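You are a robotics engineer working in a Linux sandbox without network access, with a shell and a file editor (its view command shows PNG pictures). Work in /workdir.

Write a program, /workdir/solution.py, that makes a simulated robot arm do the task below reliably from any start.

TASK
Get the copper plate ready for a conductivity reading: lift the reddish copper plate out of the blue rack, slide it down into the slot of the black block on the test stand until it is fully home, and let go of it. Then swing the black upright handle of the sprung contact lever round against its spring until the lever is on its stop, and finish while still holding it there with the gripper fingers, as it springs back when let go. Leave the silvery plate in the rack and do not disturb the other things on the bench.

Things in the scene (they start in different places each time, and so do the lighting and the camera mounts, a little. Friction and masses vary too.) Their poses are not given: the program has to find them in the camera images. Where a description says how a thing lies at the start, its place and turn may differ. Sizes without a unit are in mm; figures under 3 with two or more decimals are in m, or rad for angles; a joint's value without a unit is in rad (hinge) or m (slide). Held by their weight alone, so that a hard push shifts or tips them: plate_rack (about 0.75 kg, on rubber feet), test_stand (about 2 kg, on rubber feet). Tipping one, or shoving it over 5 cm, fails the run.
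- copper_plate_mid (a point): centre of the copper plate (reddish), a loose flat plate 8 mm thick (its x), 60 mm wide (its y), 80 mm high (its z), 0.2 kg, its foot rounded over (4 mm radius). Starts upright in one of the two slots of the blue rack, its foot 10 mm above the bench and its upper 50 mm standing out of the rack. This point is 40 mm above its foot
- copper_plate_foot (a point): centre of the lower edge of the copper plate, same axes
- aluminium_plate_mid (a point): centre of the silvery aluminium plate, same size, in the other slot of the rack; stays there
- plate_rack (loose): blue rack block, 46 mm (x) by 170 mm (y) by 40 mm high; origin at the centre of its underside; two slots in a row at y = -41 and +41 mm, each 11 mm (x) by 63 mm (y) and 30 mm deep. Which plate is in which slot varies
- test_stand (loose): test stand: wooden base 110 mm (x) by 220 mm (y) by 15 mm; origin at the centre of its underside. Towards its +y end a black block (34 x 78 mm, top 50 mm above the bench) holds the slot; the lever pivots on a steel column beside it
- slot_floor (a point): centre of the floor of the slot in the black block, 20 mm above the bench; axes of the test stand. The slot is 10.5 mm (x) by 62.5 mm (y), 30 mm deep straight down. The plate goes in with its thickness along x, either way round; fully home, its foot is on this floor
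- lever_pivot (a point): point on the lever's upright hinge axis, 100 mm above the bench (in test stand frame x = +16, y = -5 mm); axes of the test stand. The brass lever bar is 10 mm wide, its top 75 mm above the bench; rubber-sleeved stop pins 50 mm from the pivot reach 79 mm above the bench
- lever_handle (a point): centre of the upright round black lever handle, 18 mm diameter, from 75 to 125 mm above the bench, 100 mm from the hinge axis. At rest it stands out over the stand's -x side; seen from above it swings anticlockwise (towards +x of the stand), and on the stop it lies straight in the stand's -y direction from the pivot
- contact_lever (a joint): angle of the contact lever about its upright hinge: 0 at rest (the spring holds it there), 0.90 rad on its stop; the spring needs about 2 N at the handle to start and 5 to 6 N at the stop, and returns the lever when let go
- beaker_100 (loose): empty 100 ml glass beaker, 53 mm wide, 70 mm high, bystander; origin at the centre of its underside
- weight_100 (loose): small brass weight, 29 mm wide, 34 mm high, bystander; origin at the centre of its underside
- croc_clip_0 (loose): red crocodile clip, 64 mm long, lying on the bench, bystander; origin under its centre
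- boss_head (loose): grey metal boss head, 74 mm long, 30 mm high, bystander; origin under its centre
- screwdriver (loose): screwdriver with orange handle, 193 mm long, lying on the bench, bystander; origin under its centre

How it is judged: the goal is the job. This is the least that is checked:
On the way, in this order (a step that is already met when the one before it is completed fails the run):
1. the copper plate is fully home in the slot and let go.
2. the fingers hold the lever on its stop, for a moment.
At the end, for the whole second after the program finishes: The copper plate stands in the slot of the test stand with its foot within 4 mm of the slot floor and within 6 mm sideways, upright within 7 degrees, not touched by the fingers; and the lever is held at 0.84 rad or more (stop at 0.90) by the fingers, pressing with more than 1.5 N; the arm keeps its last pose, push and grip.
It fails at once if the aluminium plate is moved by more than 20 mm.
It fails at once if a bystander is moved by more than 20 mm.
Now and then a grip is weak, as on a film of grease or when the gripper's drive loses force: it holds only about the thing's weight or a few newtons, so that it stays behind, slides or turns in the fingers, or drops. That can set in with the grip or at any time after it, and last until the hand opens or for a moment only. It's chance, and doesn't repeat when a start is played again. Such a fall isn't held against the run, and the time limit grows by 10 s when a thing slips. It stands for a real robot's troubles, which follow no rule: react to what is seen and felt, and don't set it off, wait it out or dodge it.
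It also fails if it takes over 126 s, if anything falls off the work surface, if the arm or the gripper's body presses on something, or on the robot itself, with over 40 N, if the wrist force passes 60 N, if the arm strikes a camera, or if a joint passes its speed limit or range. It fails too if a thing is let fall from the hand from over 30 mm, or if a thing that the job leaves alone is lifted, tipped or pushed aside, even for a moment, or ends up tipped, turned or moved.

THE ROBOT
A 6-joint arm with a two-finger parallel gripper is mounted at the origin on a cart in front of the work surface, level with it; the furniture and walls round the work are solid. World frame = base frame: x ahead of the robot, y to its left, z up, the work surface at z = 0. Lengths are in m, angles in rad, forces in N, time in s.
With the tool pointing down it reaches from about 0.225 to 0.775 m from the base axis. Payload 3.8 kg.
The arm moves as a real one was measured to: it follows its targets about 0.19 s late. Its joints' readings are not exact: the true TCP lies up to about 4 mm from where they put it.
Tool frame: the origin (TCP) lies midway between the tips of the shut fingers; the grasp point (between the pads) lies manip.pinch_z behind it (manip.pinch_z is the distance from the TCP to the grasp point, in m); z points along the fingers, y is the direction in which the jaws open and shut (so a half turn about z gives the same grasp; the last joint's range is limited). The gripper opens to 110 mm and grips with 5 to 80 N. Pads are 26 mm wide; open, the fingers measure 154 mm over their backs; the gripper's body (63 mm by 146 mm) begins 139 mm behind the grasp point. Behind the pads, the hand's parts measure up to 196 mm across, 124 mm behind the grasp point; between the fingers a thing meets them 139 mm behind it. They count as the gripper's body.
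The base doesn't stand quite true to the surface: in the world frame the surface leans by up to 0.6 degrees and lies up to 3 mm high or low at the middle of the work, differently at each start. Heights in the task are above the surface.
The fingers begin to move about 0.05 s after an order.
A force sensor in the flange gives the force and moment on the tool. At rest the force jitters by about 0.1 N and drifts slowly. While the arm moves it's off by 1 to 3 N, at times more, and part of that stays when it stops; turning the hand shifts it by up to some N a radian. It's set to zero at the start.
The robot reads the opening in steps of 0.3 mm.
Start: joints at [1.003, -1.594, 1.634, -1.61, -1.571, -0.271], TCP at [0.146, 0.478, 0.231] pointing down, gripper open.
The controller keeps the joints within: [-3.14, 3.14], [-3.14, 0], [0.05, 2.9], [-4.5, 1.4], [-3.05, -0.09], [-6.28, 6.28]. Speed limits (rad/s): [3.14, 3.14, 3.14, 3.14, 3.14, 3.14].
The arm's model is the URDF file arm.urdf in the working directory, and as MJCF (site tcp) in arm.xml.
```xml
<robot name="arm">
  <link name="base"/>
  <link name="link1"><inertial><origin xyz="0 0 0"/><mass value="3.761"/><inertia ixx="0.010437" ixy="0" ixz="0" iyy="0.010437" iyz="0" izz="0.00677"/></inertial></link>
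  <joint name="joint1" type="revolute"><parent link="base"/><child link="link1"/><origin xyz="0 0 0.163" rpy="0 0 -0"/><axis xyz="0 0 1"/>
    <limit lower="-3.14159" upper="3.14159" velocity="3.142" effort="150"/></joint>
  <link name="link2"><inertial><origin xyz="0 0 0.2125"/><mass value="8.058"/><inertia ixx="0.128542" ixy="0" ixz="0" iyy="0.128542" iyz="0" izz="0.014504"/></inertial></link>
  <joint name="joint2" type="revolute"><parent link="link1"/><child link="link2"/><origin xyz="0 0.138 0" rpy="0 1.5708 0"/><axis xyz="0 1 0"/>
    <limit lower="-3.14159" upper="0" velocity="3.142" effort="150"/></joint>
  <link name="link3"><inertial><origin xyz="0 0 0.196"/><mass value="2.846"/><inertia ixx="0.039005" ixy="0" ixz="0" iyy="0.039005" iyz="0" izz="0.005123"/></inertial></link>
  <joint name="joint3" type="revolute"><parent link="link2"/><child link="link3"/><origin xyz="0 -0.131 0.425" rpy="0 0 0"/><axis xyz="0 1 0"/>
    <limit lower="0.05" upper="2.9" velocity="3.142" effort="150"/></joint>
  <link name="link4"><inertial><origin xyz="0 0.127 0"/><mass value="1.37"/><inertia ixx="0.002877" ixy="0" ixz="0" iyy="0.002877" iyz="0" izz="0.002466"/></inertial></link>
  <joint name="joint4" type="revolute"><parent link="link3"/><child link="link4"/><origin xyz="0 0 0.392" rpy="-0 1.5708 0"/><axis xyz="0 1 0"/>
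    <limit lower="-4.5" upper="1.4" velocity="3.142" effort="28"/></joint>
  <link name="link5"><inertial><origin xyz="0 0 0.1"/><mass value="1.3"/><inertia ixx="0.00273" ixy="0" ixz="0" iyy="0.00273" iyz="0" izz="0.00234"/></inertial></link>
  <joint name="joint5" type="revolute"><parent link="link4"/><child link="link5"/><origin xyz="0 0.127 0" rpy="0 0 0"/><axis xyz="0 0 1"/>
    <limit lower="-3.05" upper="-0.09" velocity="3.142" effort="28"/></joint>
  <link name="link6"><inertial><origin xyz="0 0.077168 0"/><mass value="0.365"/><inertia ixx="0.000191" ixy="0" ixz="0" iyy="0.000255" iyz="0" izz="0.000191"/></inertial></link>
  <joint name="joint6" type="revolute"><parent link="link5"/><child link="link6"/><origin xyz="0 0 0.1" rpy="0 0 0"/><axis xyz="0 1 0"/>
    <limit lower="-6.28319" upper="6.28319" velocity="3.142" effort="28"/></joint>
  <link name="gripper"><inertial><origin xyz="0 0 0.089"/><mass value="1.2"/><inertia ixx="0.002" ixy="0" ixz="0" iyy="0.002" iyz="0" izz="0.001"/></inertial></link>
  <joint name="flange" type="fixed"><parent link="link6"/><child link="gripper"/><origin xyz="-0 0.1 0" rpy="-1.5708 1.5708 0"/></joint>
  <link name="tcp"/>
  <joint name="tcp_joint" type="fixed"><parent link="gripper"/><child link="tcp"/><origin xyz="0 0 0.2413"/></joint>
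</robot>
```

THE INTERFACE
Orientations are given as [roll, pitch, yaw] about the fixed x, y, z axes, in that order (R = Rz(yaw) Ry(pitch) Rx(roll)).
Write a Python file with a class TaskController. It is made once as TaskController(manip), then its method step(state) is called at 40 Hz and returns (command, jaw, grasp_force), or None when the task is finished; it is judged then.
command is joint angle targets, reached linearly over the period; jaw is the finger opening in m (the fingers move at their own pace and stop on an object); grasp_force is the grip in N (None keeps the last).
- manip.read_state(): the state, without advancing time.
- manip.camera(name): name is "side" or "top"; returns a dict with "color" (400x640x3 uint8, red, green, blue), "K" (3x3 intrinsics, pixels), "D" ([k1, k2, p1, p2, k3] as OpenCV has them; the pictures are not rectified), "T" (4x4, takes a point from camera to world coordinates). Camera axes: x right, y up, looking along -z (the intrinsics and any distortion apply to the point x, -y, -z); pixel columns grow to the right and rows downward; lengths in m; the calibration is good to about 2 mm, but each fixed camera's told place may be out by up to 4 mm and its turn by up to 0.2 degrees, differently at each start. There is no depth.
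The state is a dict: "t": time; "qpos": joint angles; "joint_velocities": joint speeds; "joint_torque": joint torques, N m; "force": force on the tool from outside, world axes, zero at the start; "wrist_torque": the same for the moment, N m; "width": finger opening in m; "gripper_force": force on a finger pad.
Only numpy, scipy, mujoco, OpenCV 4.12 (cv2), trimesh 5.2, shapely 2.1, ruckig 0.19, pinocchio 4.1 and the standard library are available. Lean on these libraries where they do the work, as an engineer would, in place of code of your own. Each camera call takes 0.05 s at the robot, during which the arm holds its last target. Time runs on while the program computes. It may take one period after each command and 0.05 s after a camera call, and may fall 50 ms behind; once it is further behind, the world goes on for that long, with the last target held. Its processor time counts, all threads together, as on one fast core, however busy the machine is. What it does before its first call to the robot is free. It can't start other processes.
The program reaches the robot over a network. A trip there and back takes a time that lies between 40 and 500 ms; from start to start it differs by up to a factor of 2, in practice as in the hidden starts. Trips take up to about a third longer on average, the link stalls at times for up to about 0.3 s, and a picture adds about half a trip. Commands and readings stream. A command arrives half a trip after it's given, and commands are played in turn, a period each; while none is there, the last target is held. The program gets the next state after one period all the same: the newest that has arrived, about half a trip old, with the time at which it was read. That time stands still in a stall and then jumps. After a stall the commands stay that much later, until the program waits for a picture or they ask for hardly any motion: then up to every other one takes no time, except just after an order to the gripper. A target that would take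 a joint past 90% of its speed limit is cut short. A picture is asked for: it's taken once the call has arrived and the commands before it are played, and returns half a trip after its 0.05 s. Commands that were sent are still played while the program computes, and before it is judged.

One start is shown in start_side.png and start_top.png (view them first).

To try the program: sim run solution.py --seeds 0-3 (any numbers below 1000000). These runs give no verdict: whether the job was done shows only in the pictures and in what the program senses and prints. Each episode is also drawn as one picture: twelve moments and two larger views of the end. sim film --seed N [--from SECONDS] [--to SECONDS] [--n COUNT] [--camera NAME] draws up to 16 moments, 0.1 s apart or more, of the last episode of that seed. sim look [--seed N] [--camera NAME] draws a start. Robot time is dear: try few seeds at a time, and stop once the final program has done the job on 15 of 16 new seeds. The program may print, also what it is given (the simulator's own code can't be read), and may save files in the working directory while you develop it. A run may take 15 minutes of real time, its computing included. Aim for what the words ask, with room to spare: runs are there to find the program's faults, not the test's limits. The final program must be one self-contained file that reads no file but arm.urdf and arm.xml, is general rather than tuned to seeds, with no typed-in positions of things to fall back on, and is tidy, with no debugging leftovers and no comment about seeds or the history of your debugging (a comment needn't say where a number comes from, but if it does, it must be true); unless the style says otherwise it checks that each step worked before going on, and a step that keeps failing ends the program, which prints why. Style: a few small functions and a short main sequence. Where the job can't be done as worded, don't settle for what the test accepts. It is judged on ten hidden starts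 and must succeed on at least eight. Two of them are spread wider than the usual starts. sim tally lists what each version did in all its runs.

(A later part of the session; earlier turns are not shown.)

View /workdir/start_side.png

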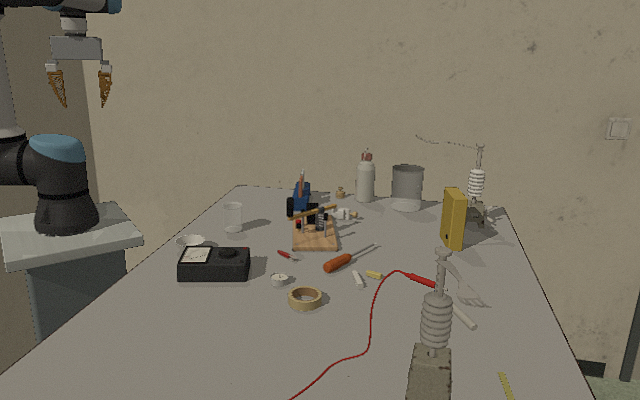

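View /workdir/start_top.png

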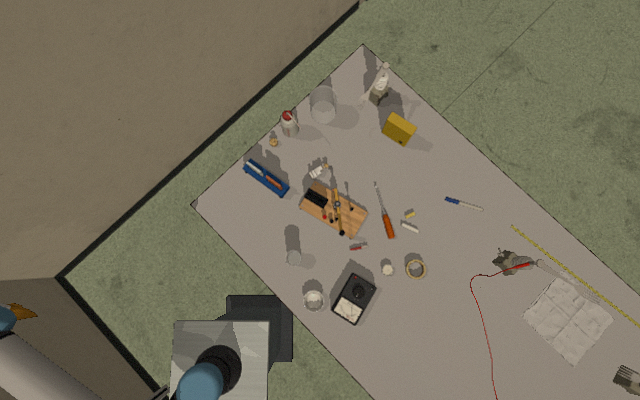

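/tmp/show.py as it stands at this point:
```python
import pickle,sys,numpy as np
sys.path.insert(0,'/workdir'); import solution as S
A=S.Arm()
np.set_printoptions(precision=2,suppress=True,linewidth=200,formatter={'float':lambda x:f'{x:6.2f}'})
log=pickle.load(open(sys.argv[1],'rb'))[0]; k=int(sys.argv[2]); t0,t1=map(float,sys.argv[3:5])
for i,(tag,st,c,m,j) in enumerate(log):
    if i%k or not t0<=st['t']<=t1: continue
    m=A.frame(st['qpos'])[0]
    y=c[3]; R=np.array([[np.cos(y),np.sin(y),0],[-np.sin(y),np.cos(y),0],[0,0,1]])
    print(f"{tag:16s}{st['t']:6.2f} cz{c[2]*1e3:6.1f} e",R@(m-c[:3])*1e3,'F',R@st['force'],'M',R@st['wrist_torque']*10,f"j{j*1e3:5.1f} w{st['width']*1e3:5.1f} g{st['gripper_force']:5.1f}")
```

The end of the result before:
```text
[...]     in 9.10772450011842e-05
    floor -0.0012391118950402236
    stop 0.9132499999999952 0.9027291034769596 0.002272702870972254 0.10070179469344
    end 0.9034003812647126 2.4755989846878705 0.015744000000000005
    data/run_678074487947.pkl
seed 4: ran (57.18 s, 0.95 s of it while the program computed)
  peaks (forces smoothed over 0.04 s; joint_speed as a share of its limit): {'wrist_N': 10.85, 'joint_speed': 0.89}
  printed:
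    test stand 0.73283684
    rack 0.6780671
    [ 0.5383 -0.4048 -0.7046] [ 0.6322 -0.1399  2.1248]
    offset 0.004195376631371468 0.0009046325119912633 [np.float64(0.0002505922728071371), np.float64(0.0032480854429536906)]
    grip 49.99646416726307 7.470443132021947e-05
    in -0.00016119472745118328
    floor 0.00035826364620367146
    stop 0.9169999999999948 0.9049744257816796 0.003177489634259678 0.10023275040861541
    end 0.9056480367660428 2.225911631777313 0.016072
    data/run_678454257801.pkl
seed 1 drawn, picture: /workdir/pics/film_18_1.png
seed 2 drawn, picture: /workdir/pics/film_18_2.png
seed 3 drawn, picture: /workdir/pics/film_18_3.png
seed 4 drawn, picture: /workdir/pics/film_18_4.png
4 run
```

```bash
cd /workdir; python3 /tmp/show.py data/run_678419869595.pkl 6 40 60 | cut -c1-150;python3 /tmp/show.py data/run_678419869595.pkl 3 6 9.2 | cut -c1-150; python3 - <<'E'
import pickle,numpy as np
for f in ('678400063997','678454257801'):
    log=pickle.load(open(f'data/run_{f}.pkl','rb'))[0]
    v=np.array([l[1]['joint_velocities'] for l in log]); i=abs(v).max(1).argmax(); print(log[i][0],log[i][1]['t'],v[i], log[-1][1]['qpos'])
E
```

View /workdir/pics/film_18_1.png

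```text
swing/move       40.08 cz 145.0 e [ -1.68  -3.60 -48.85] F [  0.30   0.55  -1.64] M [  0.05   0.18   0.21] j 45.0 w 36.1 g  0.0
swing/move       40.24 cz 145.0 e [ -7.19 -23.41 -25.48] F [ -1.06  -2.64   0.57] M [ -0.03   0.16   0.12] j 45.0 w 36.1 g  0.0
swing/move       40.39 cz 145.0 e [ -3.96 -61.13 -10.27] F [ -0.36  -1.14   1.18] M [ -0.08   0.17   0.07] j 45.0 w 36.1 g  0.0
swing/move       40.53 cz 145.0 e [ 18.99 -100.95  -2.69] F [  0.20  -1.48  -0.06] M [ -0.42   0.04   0.08] j 45.0 w 43.3 g  0.0
swing/move       40.69 cz 145.0 e [ 48.45 -121.37  -0.50] F [  0.65  -1.09  -0.86] M [ -1.55  -0.52   0.02] j 45.0 w 44.9 g  0.0
swing/move       40.84 cz 145.0 e [ 57.15 -114.09  -0.06] F [  0.96  -1.52   0.14] M [ -1.81  -0.70   0.07] j 45.0 w 44.9 g  0.0
swing/move       40.99 cz 144.6 e [ 43.70 -86.33   0.40] F [  0.70  -0.10   1.98] M [ -0.78  -0.28  -0.07] j 45.0 w 44.9 g  0.0
swing/move       41.13 cz 130.4 e [ 26.92 -53.90  14.65] F [ -0.57   1.31   1.11] M [  0.53   0.45  -0.15] j 45.0 w 44.9 g  0.0
swing/move       41.29 cz 102.6 e [ 11.13 -22.72  42.36] F [ -0.58   2.45   0.94] M [  1.69   0.93  -0.19] j 45.0 w 44.9 g  0.0
swing/move       41.43 cz  88.4 e [  3.37  -6.92  56.57] F [  0.98   5.49   1.15] M [  1.67   0.78  -0.13] j 45.0 w 44.9 g  0.0
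swing/close      41.58 cz  88.0 e [  0.57  -1.49  55.29] F [  0.58   5.50   1.39] M [  0.61   0.46   0.02] j 41.0 w 44.9 g  0.0
swing/close      41.73 cz  88.0 e [ -0.23  -0.34  42.84] F [  2.04   4.80   1.82] M [  0.52   0.08   0.02] j 35.0 w 44.9 g  0.0
swing/close      41.88 cz  88.0 e [ -0.17  -0.05  18.73] F [ -0.01   5.08  -0.32] M [  0.20   0.05   0.08] j 29.0 w 44.9 g  0.0
swing/close      42.04 cz  88.0 e [  0.14   0.01   4.26] F [  1.56   4.80  -0.23] M [  0.10   0.11   0.07] j 23.0 w 43.3 g  0.0
swing/close      42.19 cz  88.0 e [  0.06   0.01   0.87] F [  1.06   5.01   0.59] M [  0.30   0.17  -0.01] j 17.0 w 37.7 g  0.0
swing/close      42.34 cz  88.0 e [  0.02  -0.01   0.15] F [  1.23   4.80   0.63] M [  0.23   0.09   0.06] j 11.0 w 31.8 g  0.0
swing/close      42.48 cz  88.0 e [ -0.01   0.02   0.05] F [  1.56   4.95   0.42] M [  0.12   0.09  -0.03] j  5.0 w 25.9 g  0.0
swing/close      42.63 cz  88.0 e [  0.00   0.01   0.01] F [  1.32   4.93   0.39] M [  0.29   0.18   0.08] j  0.0 w 20.0 g  0.0
swing/close      42.77 cz  88.0 e [ -0.03   0.01   0.02] F [  1.02   4.95   0.09] M [  0.22   1.11   0.02] j  0.0 w 15.7 g 10.0
swing/close      42.94 cz  88.0 e [ -0.03  -0.01   0.01] F [  1.20   4.90   0.09] M [  0.12   0.94   0.02] j  0.0 w 15.7 g 10.0
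swing/close      43.08 cz  88.0 e [ -0.02  -0.01   0.00] F [  1.12   4.92   0.16] M [  0.16   0.99   0.09] j  0.0 w 15.7 g 10.0
swing/close      43.24 cz  88.0 e [ -0.03   0.00   0.00] F [  0.99   4.99   0.13] M [  0.18   1.05   0.08] j  0.0 w 15.7 g 10.0
swing/close      43.38 cz  88.0 e [ -0.03  -0.00   0.01] F [  1.11   5.09   0.12] M [  0.12   0.97   0.13] j  0.0 w 15.7 g 10.0
swing            43.54 cz  88.0 e [ -0.04  -0.00   0.03] F [  1.20   4.99  -0.02] M [  0.22   1.00   0.06] j  0.0 w 15.7 g 10.0
swing            43.67 cz  88.0 e [  0.02   0.02   0.00] F [  1.28   5.05   0.22] M [  0.15   1.17  -0.03] j  0.0 w 15.7 g 10.0
swing            43.82 cz  88.0 e [  0.39   0.01   0.00] F [  1.22   4.94  -0.01] M [  0.16   1.00  -0.04] j  0.0 w 15.7 g 10.0
swing            43.98 cz  88.0 e [  1.18  -0.01   0.00] F [  0.99   4.95   0.05] M [  0.24   0.95  -0.02] j  0.0 w 15.7 g 10.0
swing            44.12 cz  88.0 e [  2.55  -0.04   0.03] F [  1.32   4.81   0.13] M [  0.23   0.98  -0.06] j  0.0 w 15.7 g 10.0
swing            44.29 cz  88.0 e [  4.54  -0.10  -0.02] F [  2.27   5.01   0.04] M [  0.13  -1.23  -0.01] j  0.0 w 15.7 g 10.0
swing            44.43 cz  88.0 e [  7.06  -0.24  -0.04] F [  4.04   4.73   1.39] M [  0.17  -6.59  -0.10] j  0.0 w 15.7 g 10.0
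swing            44.59 cz  88.0 e [  9.67  -0.49  -0.02] F [  3.57   4.41   1.11] M [  0.12  -6.67  -0.03] j  0.0 w 16.1 g 10.0
swing            44.73 cz  88.0 e [ 12.46  -0.81  -0.01] F [  4.08   4.23   1.14] M [ -0.25  -6.85  -0.11] j  0.0 w 16.1 g 10.0
swing            44.89 cz  88.0 e [ 15.02  -1.17  -0.03] F [  3.65   3.87   1.43] M [ -0.97  -7.10  -0.12] j  0.0 w 16.1 g 10.0
swing            45.03 cz  88.0 e [ 17.65  -1.59  -0.03] F [  4.42   3.38   0.58] M [ -1.12  -7.50  -0.19] j  0.0 w 16.1 g 10.0
swing            45.18 cz  88.0 e [ 19.88  -1.98  -0.03] F [  5.26   2.94   1.68] M [ -0.87  -7.93  -0.29] j  0.0 w 16.1 g 10.0
swing            45.33 cz  88.0 e [ 21.72  -2.36   0.00] F [  5.51   3.00   1.11] M [ -0.63  -8.54  -0.13] j  0.0 w 16.1 g 10.0
swing            45.47 cz  88.0 e [ 23.67  -2.82  -0.00] F [  5.59   2.95   2.12] M [ -0.43  -9.06  -0.20] j  0.0 w 16.1 g 10.0
swing            45.62 cz  88.0 e [ 24.36  -2.99   0.01] F [  4.92   3.49   1.99] M [  0.09  -9.90  -0.24] j  0.0 w 16.1 g 10.0
swing            45.78 cz  88.0 e [ 24.51  -2.99   0.01] F [  4.99   2.23   1.61] M [  0.29 -10.58  -0.28] j  0.0 w 16.1 g 10.0
swing            45.94 cz  88.0 e [ 24.09  -2.87   0.02] F [  4.84   1.98   2.22] M [  0.46 -11.59  -0.21] j  0.0 w 16.1 g 10.0
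swing            46.08 cz  88.0 e [ 24.12  -2.87   0.02] F [  5.67   1.27   1.22] M [  0.51 -12.10  -0.27] j  0.0 w 16.1 g 10.0
swing            46.24 cz  88.0 e [ 22.36  -2.45  -0.00] F [  5.55   0.97   2.13] M [  0.91 -12.88  -0.22] j  0.0 w 16.1 g 10.0
swing            46.39 cz  88.0 e [ 20.80  -2.09   0.01] F [  6.35   0.31   0.92] M [  0.69 -13.47  -0.23] j  0.0 w 16.1 g 10.0
swing            46.54 cz  88.0 e [ 18.83  -1.71  -0.01] F [  5.54   0.88   2.17] M [  0.80 -14.11  -0.02] j  0.0 w 16.1 g 10.0
swing            46.68 cz  88.0 e [ 16.79  -1.33   0.02] F [  5.35   0.45   1.49] M [  0.77 -14.43  -0.23] j  0.0 w 16.1 g 10.0
swing            46.83 cz  88.0 e [ 14.47  -0.98  -0.01] F [  4.80   0.20   1.09] M [  0.74 -14.92  -0.18] j  0.0 w 16.1 g 10.0
swing            46.99 cz  88.0 e [ 11.30  -0.55   0.01] F [  5.31   0.17   2.28] M [  0.72 -15.25  -0.21] j  0.0 w 16.1 g 10.0
swing            47.14 cz  88.0 e [  8.63  -0.30  -0.02] F [  4.88  -0.67   0.91] M [  0.54 -15.47  -0.20] j  0.0 w 16.1 g 10.0
swing            47.28 cz  88.0 e [  6.28  -0.15  -0.03] F [  4.95  -0.79   2.03] M [  0.35 -15.66  -0.08] j  0.0 w 16.1 g 10.0
swing            47.42 cz  88.0 e [  4.22  -0.04  -0.04] F [  4.38   0.11   2.09] M [  0.21 -15.68  -0.09] j  0.0 w 16.1 g 10.0
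swing/settle     47.58 cz  88.0 e [  2.52   0.02  -0.04] F [  4.37  -0.15   1.66] M [ -0.13 -15.83  -0.17] j  0.0 w 16.1 g 10.0
swing/settle     47.73 cz  88.0 e [  1.39   0.10  -0.03] F [  4.69  -1.13   2.02] M [ -0.01 -16.05  -0.16] j  0.0 w 16.1 g 10.0
swing/settle     47.88 cz  88.0 e [  0.86   0.11  -0.03] F [  4.51  -0.95   1.97] M [ -0.68 -15.98  -0.30] j  0.0 w 16.1 g 10.0
swing/settle     48.02 cz  88.0 e [  0.65   0.12  -0.07] F [  4.24  -1.44   2.11] M [ -0.99 -16.05  -0.16] j  0.0 w 16.1 g 10.0
swing/settle     48.19 cz  88.0 e [  0.58   0.12  -0.05] F [  4.19  -1.35   2.12] M [ -1.10 -15.92  -0.17] j  0.0 w 16.1 g 10.0
swing/settle     48.33 cz  88.0 e [  0.59   0.14  -0.03] F [  4.26  -1.38   2.24] M [ -1.17 -15.97  -0.06] j  0.0 w 16.1 g 10.0
swing            48.48 cz  88.0 e [  0.63   0.10  -0.04] F [  4.20  -1.33   2.27] M [ -1.07 -16.03  -0.14] j  0.0 w 16.1 g 10.0
swing            48.63 cz  88.0 e [  0.76   0.05  -0.03] F [  4.41  -1.22   2.22] M [ -1.10 -16.06  -0.08] j  0.0 w 16.1 g 10.0
swing            48.79 cz  88.0 e [  0.93   0.04  -0.03] F [  4.14  -1.26   2.38] M [ -1.15 -15.96  -0.25] j  0.0 w 16.1 g 10.0
swing            48.94 cz  88.0 e [  1.09  -0.00  -0.07] F [  4.33  -1.25   2.22] M [ -1.34 -16.04  -0.06] j  0.0 w 16.1 g 10.0
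swing            49.09 cz  88.0 e [  1.14  -0.00  -0.05] F [  4.25  -1.43   2.58] M [ -2.05 -16.07  -0.19] j  0.0 w 16.1 g 10.0
swing            49.23 cz  88.0 e [  1.17   0.01  -0.06] F [  4.26  -1.77   2.35] M [ -2.51 -15.94  -0.20] j  0.0 w 16.1 g 10.0
swing            49.39 cz  88.0 e [  1.15   0.02  -0.06] F [  4.23  -1.35   2.00] M [ -2.80 -16.02  -0.14] j  0.0 w 16.1 g 10.0
swing            49.52 cz  88.0 e [  1.17  -0.01  -0.06] F [  4.26  -1.33   1.99] M [ -3.11 -15.97  -0.21] j  0.0 w 16.1 g 10.0
swing            49.69 cz  88.0 e [  1.17   0.01  -0.05] F [  4.27  -1.49   2.08] M [ -3.09 -16.06  -0.01] j  0.0 w 16.1 g 10.0
swing            49.83 cz  88.0 e [  1.17   0.01  -0.04] F [  4.35  -1.28   2.11] M [ -3.29 -16.10  -0.13] j  0.0 w 16.1 g 10.0
swing            49.98 cz  88.0 e [  1.17  -0.00  -0.08] F [  4.54  -1.26   2.30] M [ -3.37 -16.09  -0.20] j  0.0 w 16.1 g 10.0
swing            50.13 cz  88.0 e [  1.17  -0.01  -0.06] F [  4.67  -1.24   2.16] M [ -3.39 -16.12  -0.13] j  0.0 w 16.1 g 10.0
swing            50.29 cz  88.0 e [  1.16  -0.02  -0.07] F [  4.94  -1.74   2.42] M [ -3.59 -16.13  -0.21] j  0.0 w 16.1 g 10.0
swing            50.44 cz  88.0 e [  1.15   0.00  -0.06] F [  4.88  -1.55   2.77] M [ -3.54 -16.07  -0.19] j  0.0 w 16.1 g 10.0
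swing            50.58 cz  88.0 e [  1.17   0.00  -0.07] F [  4.61  -1.62   2.73] M [ -3.69 -16.14  -0.29] j  0.0 w 16.1 g 10.0
swing            50.73 cz  88.0 e [  1.17  -0.00  -0.07] F [  4.71  -1.36   2.97] M [ -3.62 -16.08  -0.18] j  0.0 w 16.1 g 10.0
swing            50.88 cz  88.0 e [  1.17  -0.01  -0.08] F [  4.32  -1.75   2.68] M [ -3.73 -16.16  -0.19] j  0.0 w 16.1 g 10.0
swing            51.03 cz  88.0 e [  1.17  -0.01  -0.08] F [  4.51  -1.97   2.54] M [ -3.61 -16.07  -0.28] j  0.0 w 16.1 g 10.0
swing            51.18 cz  88.0 e [  1.17   0.00  -0.07] F [  4.58  -2.02   2.16] M [ -3.81 -16.22  -0.20] j  0.0 w 16.1 g 10.0
swing            51.33 cz  88.0 e [  1.18   0.01  -0.07] F [  4.67  -2.00   2.26] M [ -3.99 -16.18  -0.21] j  0.0 w 16.1 g 10.0
swing            51.49 cz  88.0 e [  1.16  -0.00  -0.06] F [  4.68  -1.98   1.99] M [ -3.88 -16.09  -0.18] j  0.0 w 16.1 g 10.0
swing            51.64 cz  88.0 e [  1.17   0.01  -0.06] F [  4.67  -1.93   1.92] M [ -4.04 -16.20  -0.24] j  0.0 w 16.1 g 10.0
swing            51.77 cz  88.0 e [  1.20  -0.01  -0.07] F [  4.70  -2.22   1.89] M [ -4.09 -16.20  -0.18] j  0.0 w 16.1 g 10.0
swing            51.92 cz  88.0 e [  1.20  -0.01  -0.07] F [  4.61  -2.26   1.93] M [ -4.08 -16.29  -0.27] j  0.0 w 16.1 g 10.0
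swing            52.09 cz  88.0 e [  1.17  -0.01  -0.07] F [  4.72  -1.83   1.91] M [ -3.94 -16.27  -0.24] j  0.0 w 16.1 g 10.0
swing            52.23 cz  88.0 e [  1.21  -0.01  -0.08] F [  4.63  -1.73   1.99] M [ -3.98 -16.28  -0.21] j  0.0 w 16.1 g 10.0
swing            52.38 cz  88.0 e [  1.17  -0.01  -0.07] F [  4.44  -1.90   2.01] M [ -4.10 -16.36  -0.13] j  0.0 w 16.1 g 10.0
swing            52.52 cz  88.0 e [  1.18   0.01  -0.06] F [  4.57  -2.00   2.11] M [ -4.07 -16.31  -0.23] j  0.0 w 16.1 g 10.0
swing            52.68 cz  88.0 e [  1.19   0.00  -0.08] F [  4.86  -1.84   2.27] M [ -4.03 -16.52  -0.23] j  0.0 w 16.1 g 10.0
swing            52.83 cz  88.0 e [  1.19   0.00  -0.05] F [  4.50  -2.10   1.98] M [ -4.08 -16.32  -0.19] j  0.0 w 16.1 g 10.0
swing            52.99 cz  88.0 e [  1.20   0.01  -0.07] F [  4.89  -2.43   2.17] M [ -4.19 -17.00  -0.28] j  0.0 w 16.1 g 10.0
swing            53.13 cz  88.0 e [  1.28   0.00  -0.09] F [  5.56  -2.48   2.33] M [ -4.56 -19.00  -0.23] j  0.0 w 16.1 g 10.0
swing/settle     53.29 cz  88.0 e [  0.71   0.01  -0.07] F [  6.38  -2.57   2.97] M [ -5.03 -21.28  -0.28] j  0.0 w 16.1 g 10.0
swing/settle     53.42 cz  88.0 e [  0.65   0.02  -0.09] F [  6.99  -2.78   2.93] M [ -5.52 -23.08  -0.46] j  0.0 w 16.1 g 10.0
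swing/settle     53.58 cz  88.0 e [  0.57   0.01  -0.11] F [  7.65  -2.87   3.05] M [ -5.85 -25.29  -0.43] j  0.0 w 16.1 g 10.0
swing/settle     53.73 cz  88.0 e [  0.68   0.08  -0.12] F [  7.30  -2.58   2.88] M [ -5.16 -24.14  -0.25] j  0.0 w 16.1 g 10.0
swing/settle     53.87 cz  88.0 e [  0.74   0.07  -0.10] F [  6.71  -1.82   2.65] M [ -4.03 -22.07  -0.26] j  0.0 w 16.1 g 10.0
swing/settle     54.02 cz  88.0 e [  0.77   0.08  -0.09] F [  6.50  -1.70   2.49] M [ -3.85 -21.53  -0.24] j  0.0 w 16.1 g 10.0
calibrate/feel_handle  6.02 cz  95.0 e [  0.01  -0.01   0.01] F [  0.52   7.56   0.32] M [  0.22   0.02   0.21] j 65.4 w 69.9 g  0.0
calibrate/feel_handle  6.11 cz  95.0 e [ -0.01  -0.00   0.00] F [  0.44   7.73   0.53] M [  0.31  -0.00   0.23] j 64.4 w 69.9 g  0.0
calibrate/feel_handle  6.19 cz  95.0 e [ -0.01  -0.02   0.01] F [  0.34   7.58   0.28] M [  0.41   0.06   0.25] j 63.3 w 69.9 g  0.0
calibrate/feel_handle  6.27 cz  95.0 e [  0.00  -0.00   0.00] F [  0.49   7.79   0.38] M [  0.32   0.10   0.32] j 62.3 w 69.2 g  0.0
calibrate/feel_handle  6.33 cz  95.0 e [  0.00  -0.01  -0.00] F [  0.39   7.54   0.42] M [  0.36   0.17   0.22] j 61.2 w 68.2 g  0.0
calibrate/feel_handle  6.41 cz  95.0 e [  0.02  -0.01  -0.01] F [  0.29   7.81   0.44] M [  0.32   0.07   0.40] j 60.2 w 67.2 g  0.0
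calibrate/feel_handle  6.47 cz  95.0 e [ -0.01   0.01   0.01] F [  0.55   7.65   0.34] M [  0.32   0.11   0.31] j 59.1 w 66.3 g  0.0
calibrate/feel_handle  6.56 cz  95.0 e [ -0.01   0.01   0.02] F [  0.14   7.54   0.41] M [  0.13   0.07   0.24] j 58.1 w 65.3 g  0.0
calibrate/feel_handle  6.63 cz  95.0 e [  0.02   0.00  -0.02] F [  0.53   7.64   0.38] M [  0.35   0.13   0.30] j 57.0 w 64.0 g  0.0
calibrate/feel_handle  6.71 cz  95.0 e [  0.00  -0.01   0.00] F [  0.52   7.75   0.47] M [  0.38   0.08   0.26] j 56.0 w 63.0 g  0.0
calibrate/feel_handle  6.78 cz  95.0 e [  0.02  -0.01  -0.01] F [  0.34   7.66   0.41] M [  0.29   0.02   0.26] j 54.9 w 62.0 g  0.0
calibrate/feel_handle  6.86 cz  95.0 e [ -0.00  -0.01   0.03] F [  0.63   7.61   0.42] M [  0.28   0.05   0.37] j 53.9 w 61.0 g  0.0
calibrate/feel_handle  6.94 cz  95.0 e [  0.00  -0.00  -0.00] F [  0.55   7.50   0.34] M [  0.38   0.14   0.32] j 52.8 w 60.0 g  0.0
calibrate/feel_handle  7.02 cz  95.0 e [  0.01  -0.01   0.00] F [  0.46   7.49   0.58] M [  0.27   0.09   0.33] j 51.8 w 59.0 g  0.0
calibrate/feel_handle  7.07 cz  95.0 e [ -0.00  -0.01   0.01] F [  0.54   7.60   0.32] M [  0.39   0.14   0.28] j 50.7 w 58.4 g  0.0
calibrate/feel_handle  7.16 cz  95.0 e [  0.01   0.00  -0.01] F [  0.39   7.57   0.11] M [  0.37   0.06   0.35] j 49.7 w 57.1 g  0.0
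calibrate/feel_handle  7.22 cz  95.0 e [ -0.00   0.00  -0.01] F [  0.35   7.54   0.43] M [  0.31   0.12   0.24] j 48.6 w 56.1 g  0.0
calibrate/feel_handle  7.31 cz  95.0 e [  0.02  -0.01   0.00] F [  0.57   7.55   0.68] M [  0.35   0.15   0.31] j 47.6 w 54.8 g  0.0
calibrate/feel_handle  7.39 cz  95.0 e [  0.00   0.00  -0.01] F [  0.36   7.69   0.43] M [  0.30   0.17   0.25] j 46.5 w 53.8 g  0.0
calibrate/feel_handle  7.45 cz  95.0 e [  0.02   0.02  -0.02] F [  0.37   7.50   0.38] M [  0.35  -0.04   0.21] j 45.5 w 52.8 g  0.0
calibrate/feel_handle  7.54 cz  95.0 e [ -0.01   0.00   0.00] F [  0.35   7.69   0.40] M [  0.35   0.09   0.31] j 44.4 w 51.5 g  0.0
calibrate/feel_handle  7.62 cz  95.0 e [ -0.00  -0.01   0.01] F [  0.64   7.78   0.33] M [  0.32   0.03   0.43] j 43.4 w 50.5 g  0.0
calibrate/feel_handle  7.67 cz  95.0 e [ -0.00   0.00   0.01] F [  0.44   7.64   0.44] M [  0.23   0.04   0.23] j 42.3 w 49.9 g  0.0
calibrate/feel_handle  7.77 cz  95.0 e [  0.01   0.00  -0.01] F [  0.48   7.66   0.45] M [  0.34   0.05   0.15] j 41.3 w 48.5 g  0.0
calibrate/feel_handle  7.84 cz  95.0 e [  0.01  -0.01  -0.00] F [  0.53   7.66   0.45] M [  0.31   0.04   0.35] j 40.2 w 47.6 g  0.0
calibrate/feel_handle  7.90 cz  95.0 e [  0.00  -0.00  -0.00] F [  0.40   7.65   0.44] M [  0.34   0.09   0.33] j 39.2 w 46.6 g  0.0
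calibrate/feel_handle  7.99 cz  95.0 e [ -0.01   0.02   0.01] F [  0.45   7.46   0.59] M [  0.32   0.08   0.27] j 38.1 w 45.3 g  0.0
calibrate/feel_handle  8.05 cz  95.0 e [  0.00  -0.00   0.01] F [  0.59   7.62   0.50] M [  0.33   0.06   0.30] j 37.1 w 44.6 g  0.0
calibrate/feel_handle  8.13 cz  95.0 e [ -0.01   0.01   0.00] F [  0.50   7.63   0.44] M [  0.24   0.04   0.22] j 36.0 w 43.3 g  0.0
calibrate/feel_handle  8.21 cz  95.0 e [ -0.01   0.00  -0.00] F [  0.45   7.76   0.35] M [  0.31   0.04   0.17] j 35.0 w 42.3 g  0.0
calibrate/feel_handle  8.29 cz  95.0 e [ -0.00  -0.01   0.01] F [  0.51   7.65   0.54] M [  0.24   0.16   0.26] j 33.9 w 41.0 g  0.0
calibrate/feel_handle  8.37 cz  95.0 e [  0.00   0.00   0.02] F [  0.39   7.79   0.64] M [  0.35   0.05   0.34] j 32.9 w 40.0 g  0.0
calibrate/feel_handle  8.44 cz  95.0 e [  0.00  -0.00  -0.00] F [  0.54   7.73   0.52] M [  0.25   0.01   0.21] j 31.8 w 39.0 g  0.0
calibrate/feel_handle  8.52 cz  95.0 e [  0.00  -0.00   0.01] F [  0.41   7.81   0.68] M [  0.33   0.18   0.26] j 30.8 w 38.0 g  0.0
calibrate/feel_handle  8.59 cz  95.0 e [ -0.00   0.00   0.01] F [  0.38   7.53   0.51] M [  0.38   0.05   0.34] j 29.7 w 37.1 g  0.0
calibrate/feel_handle  8.66 cz  95.0 e [  0.01  -0.02  -0.02] F [  0.35   7.71   0.46] M [  0.32   0.05   0.31] j 28.7 w 36.1 g  0.0
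calibrate/feel_handle  8.73 cz  95.0 e [ -0.01   0.01   0.00] F [  0.42   7.52   0.41] M [  0.25  -0.00   0.25] j 27.6 w 34.8 g  0.0
calibrate/feel_handle  8.82 cz  95.0 e [  0.01   0.01  -0.02] F [  0.25   7.79   0.64] M [  0.33   0.08   0.37] j 26.6 w 33.8 g  0.0
calibrate/feel_handle  8.89 cz  95.0 e [  0.01  -0.01  -0.01] F [  0.20   7.51   0.55] M [  0.36   0.05   0.24] j 25.5 w 32.8 g  0.0
calibrate/feel_handle  8.95 cz  95.0 e [ -0.01   0.02  -0.00] F [  0.44   7.56   0.53] M [  0.34   0.10   0.35] j 24.5 w 31.8 g  0.0
calibrate/feel_handle  9.04 cz  95.0 e [  0.07  -0.00  -0.03] F [  1.40   7.51   0.41] M [  0.28  -3.45   0.37] j 70.0 w 30.5 g  0.6
calibrate/feel_handle  9.11 cz  95.0 e [  0.23  -0.02  -0.09] F [  2.31   7.48   0.89] M [  0.32  -7.69   0.29] j 70.0 w 29.5 g  1.2
calibrate/feel_handle  9.17 cz  95.0 e [  0.30  -0.06  -0.10] F [  2.33   7.32   1.02] M [ -0.65  -7.80   0.23] j 70.0 w 28.9 g  1.2
calibrate/move 3.3667 [-1.69739445e+00  9.66289236e-01 -3.19498058e-01 -6.46449001e-01
  5.36238313e-04 -2.80931440e+00] [-1.12176  -1.135812  1.444392 -1.877988 -1.571484 -5.149092]
calibrate/move 3.675 [-1.78424169e+00  5.62833967e-01 -1.61908781e-01 -4.02533032e-01
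  1.01434527e-03 -2.80644939e+00] [-0.990444 -1.06548   1.337484 -1.841952 -1.571292 -5.008428]
```

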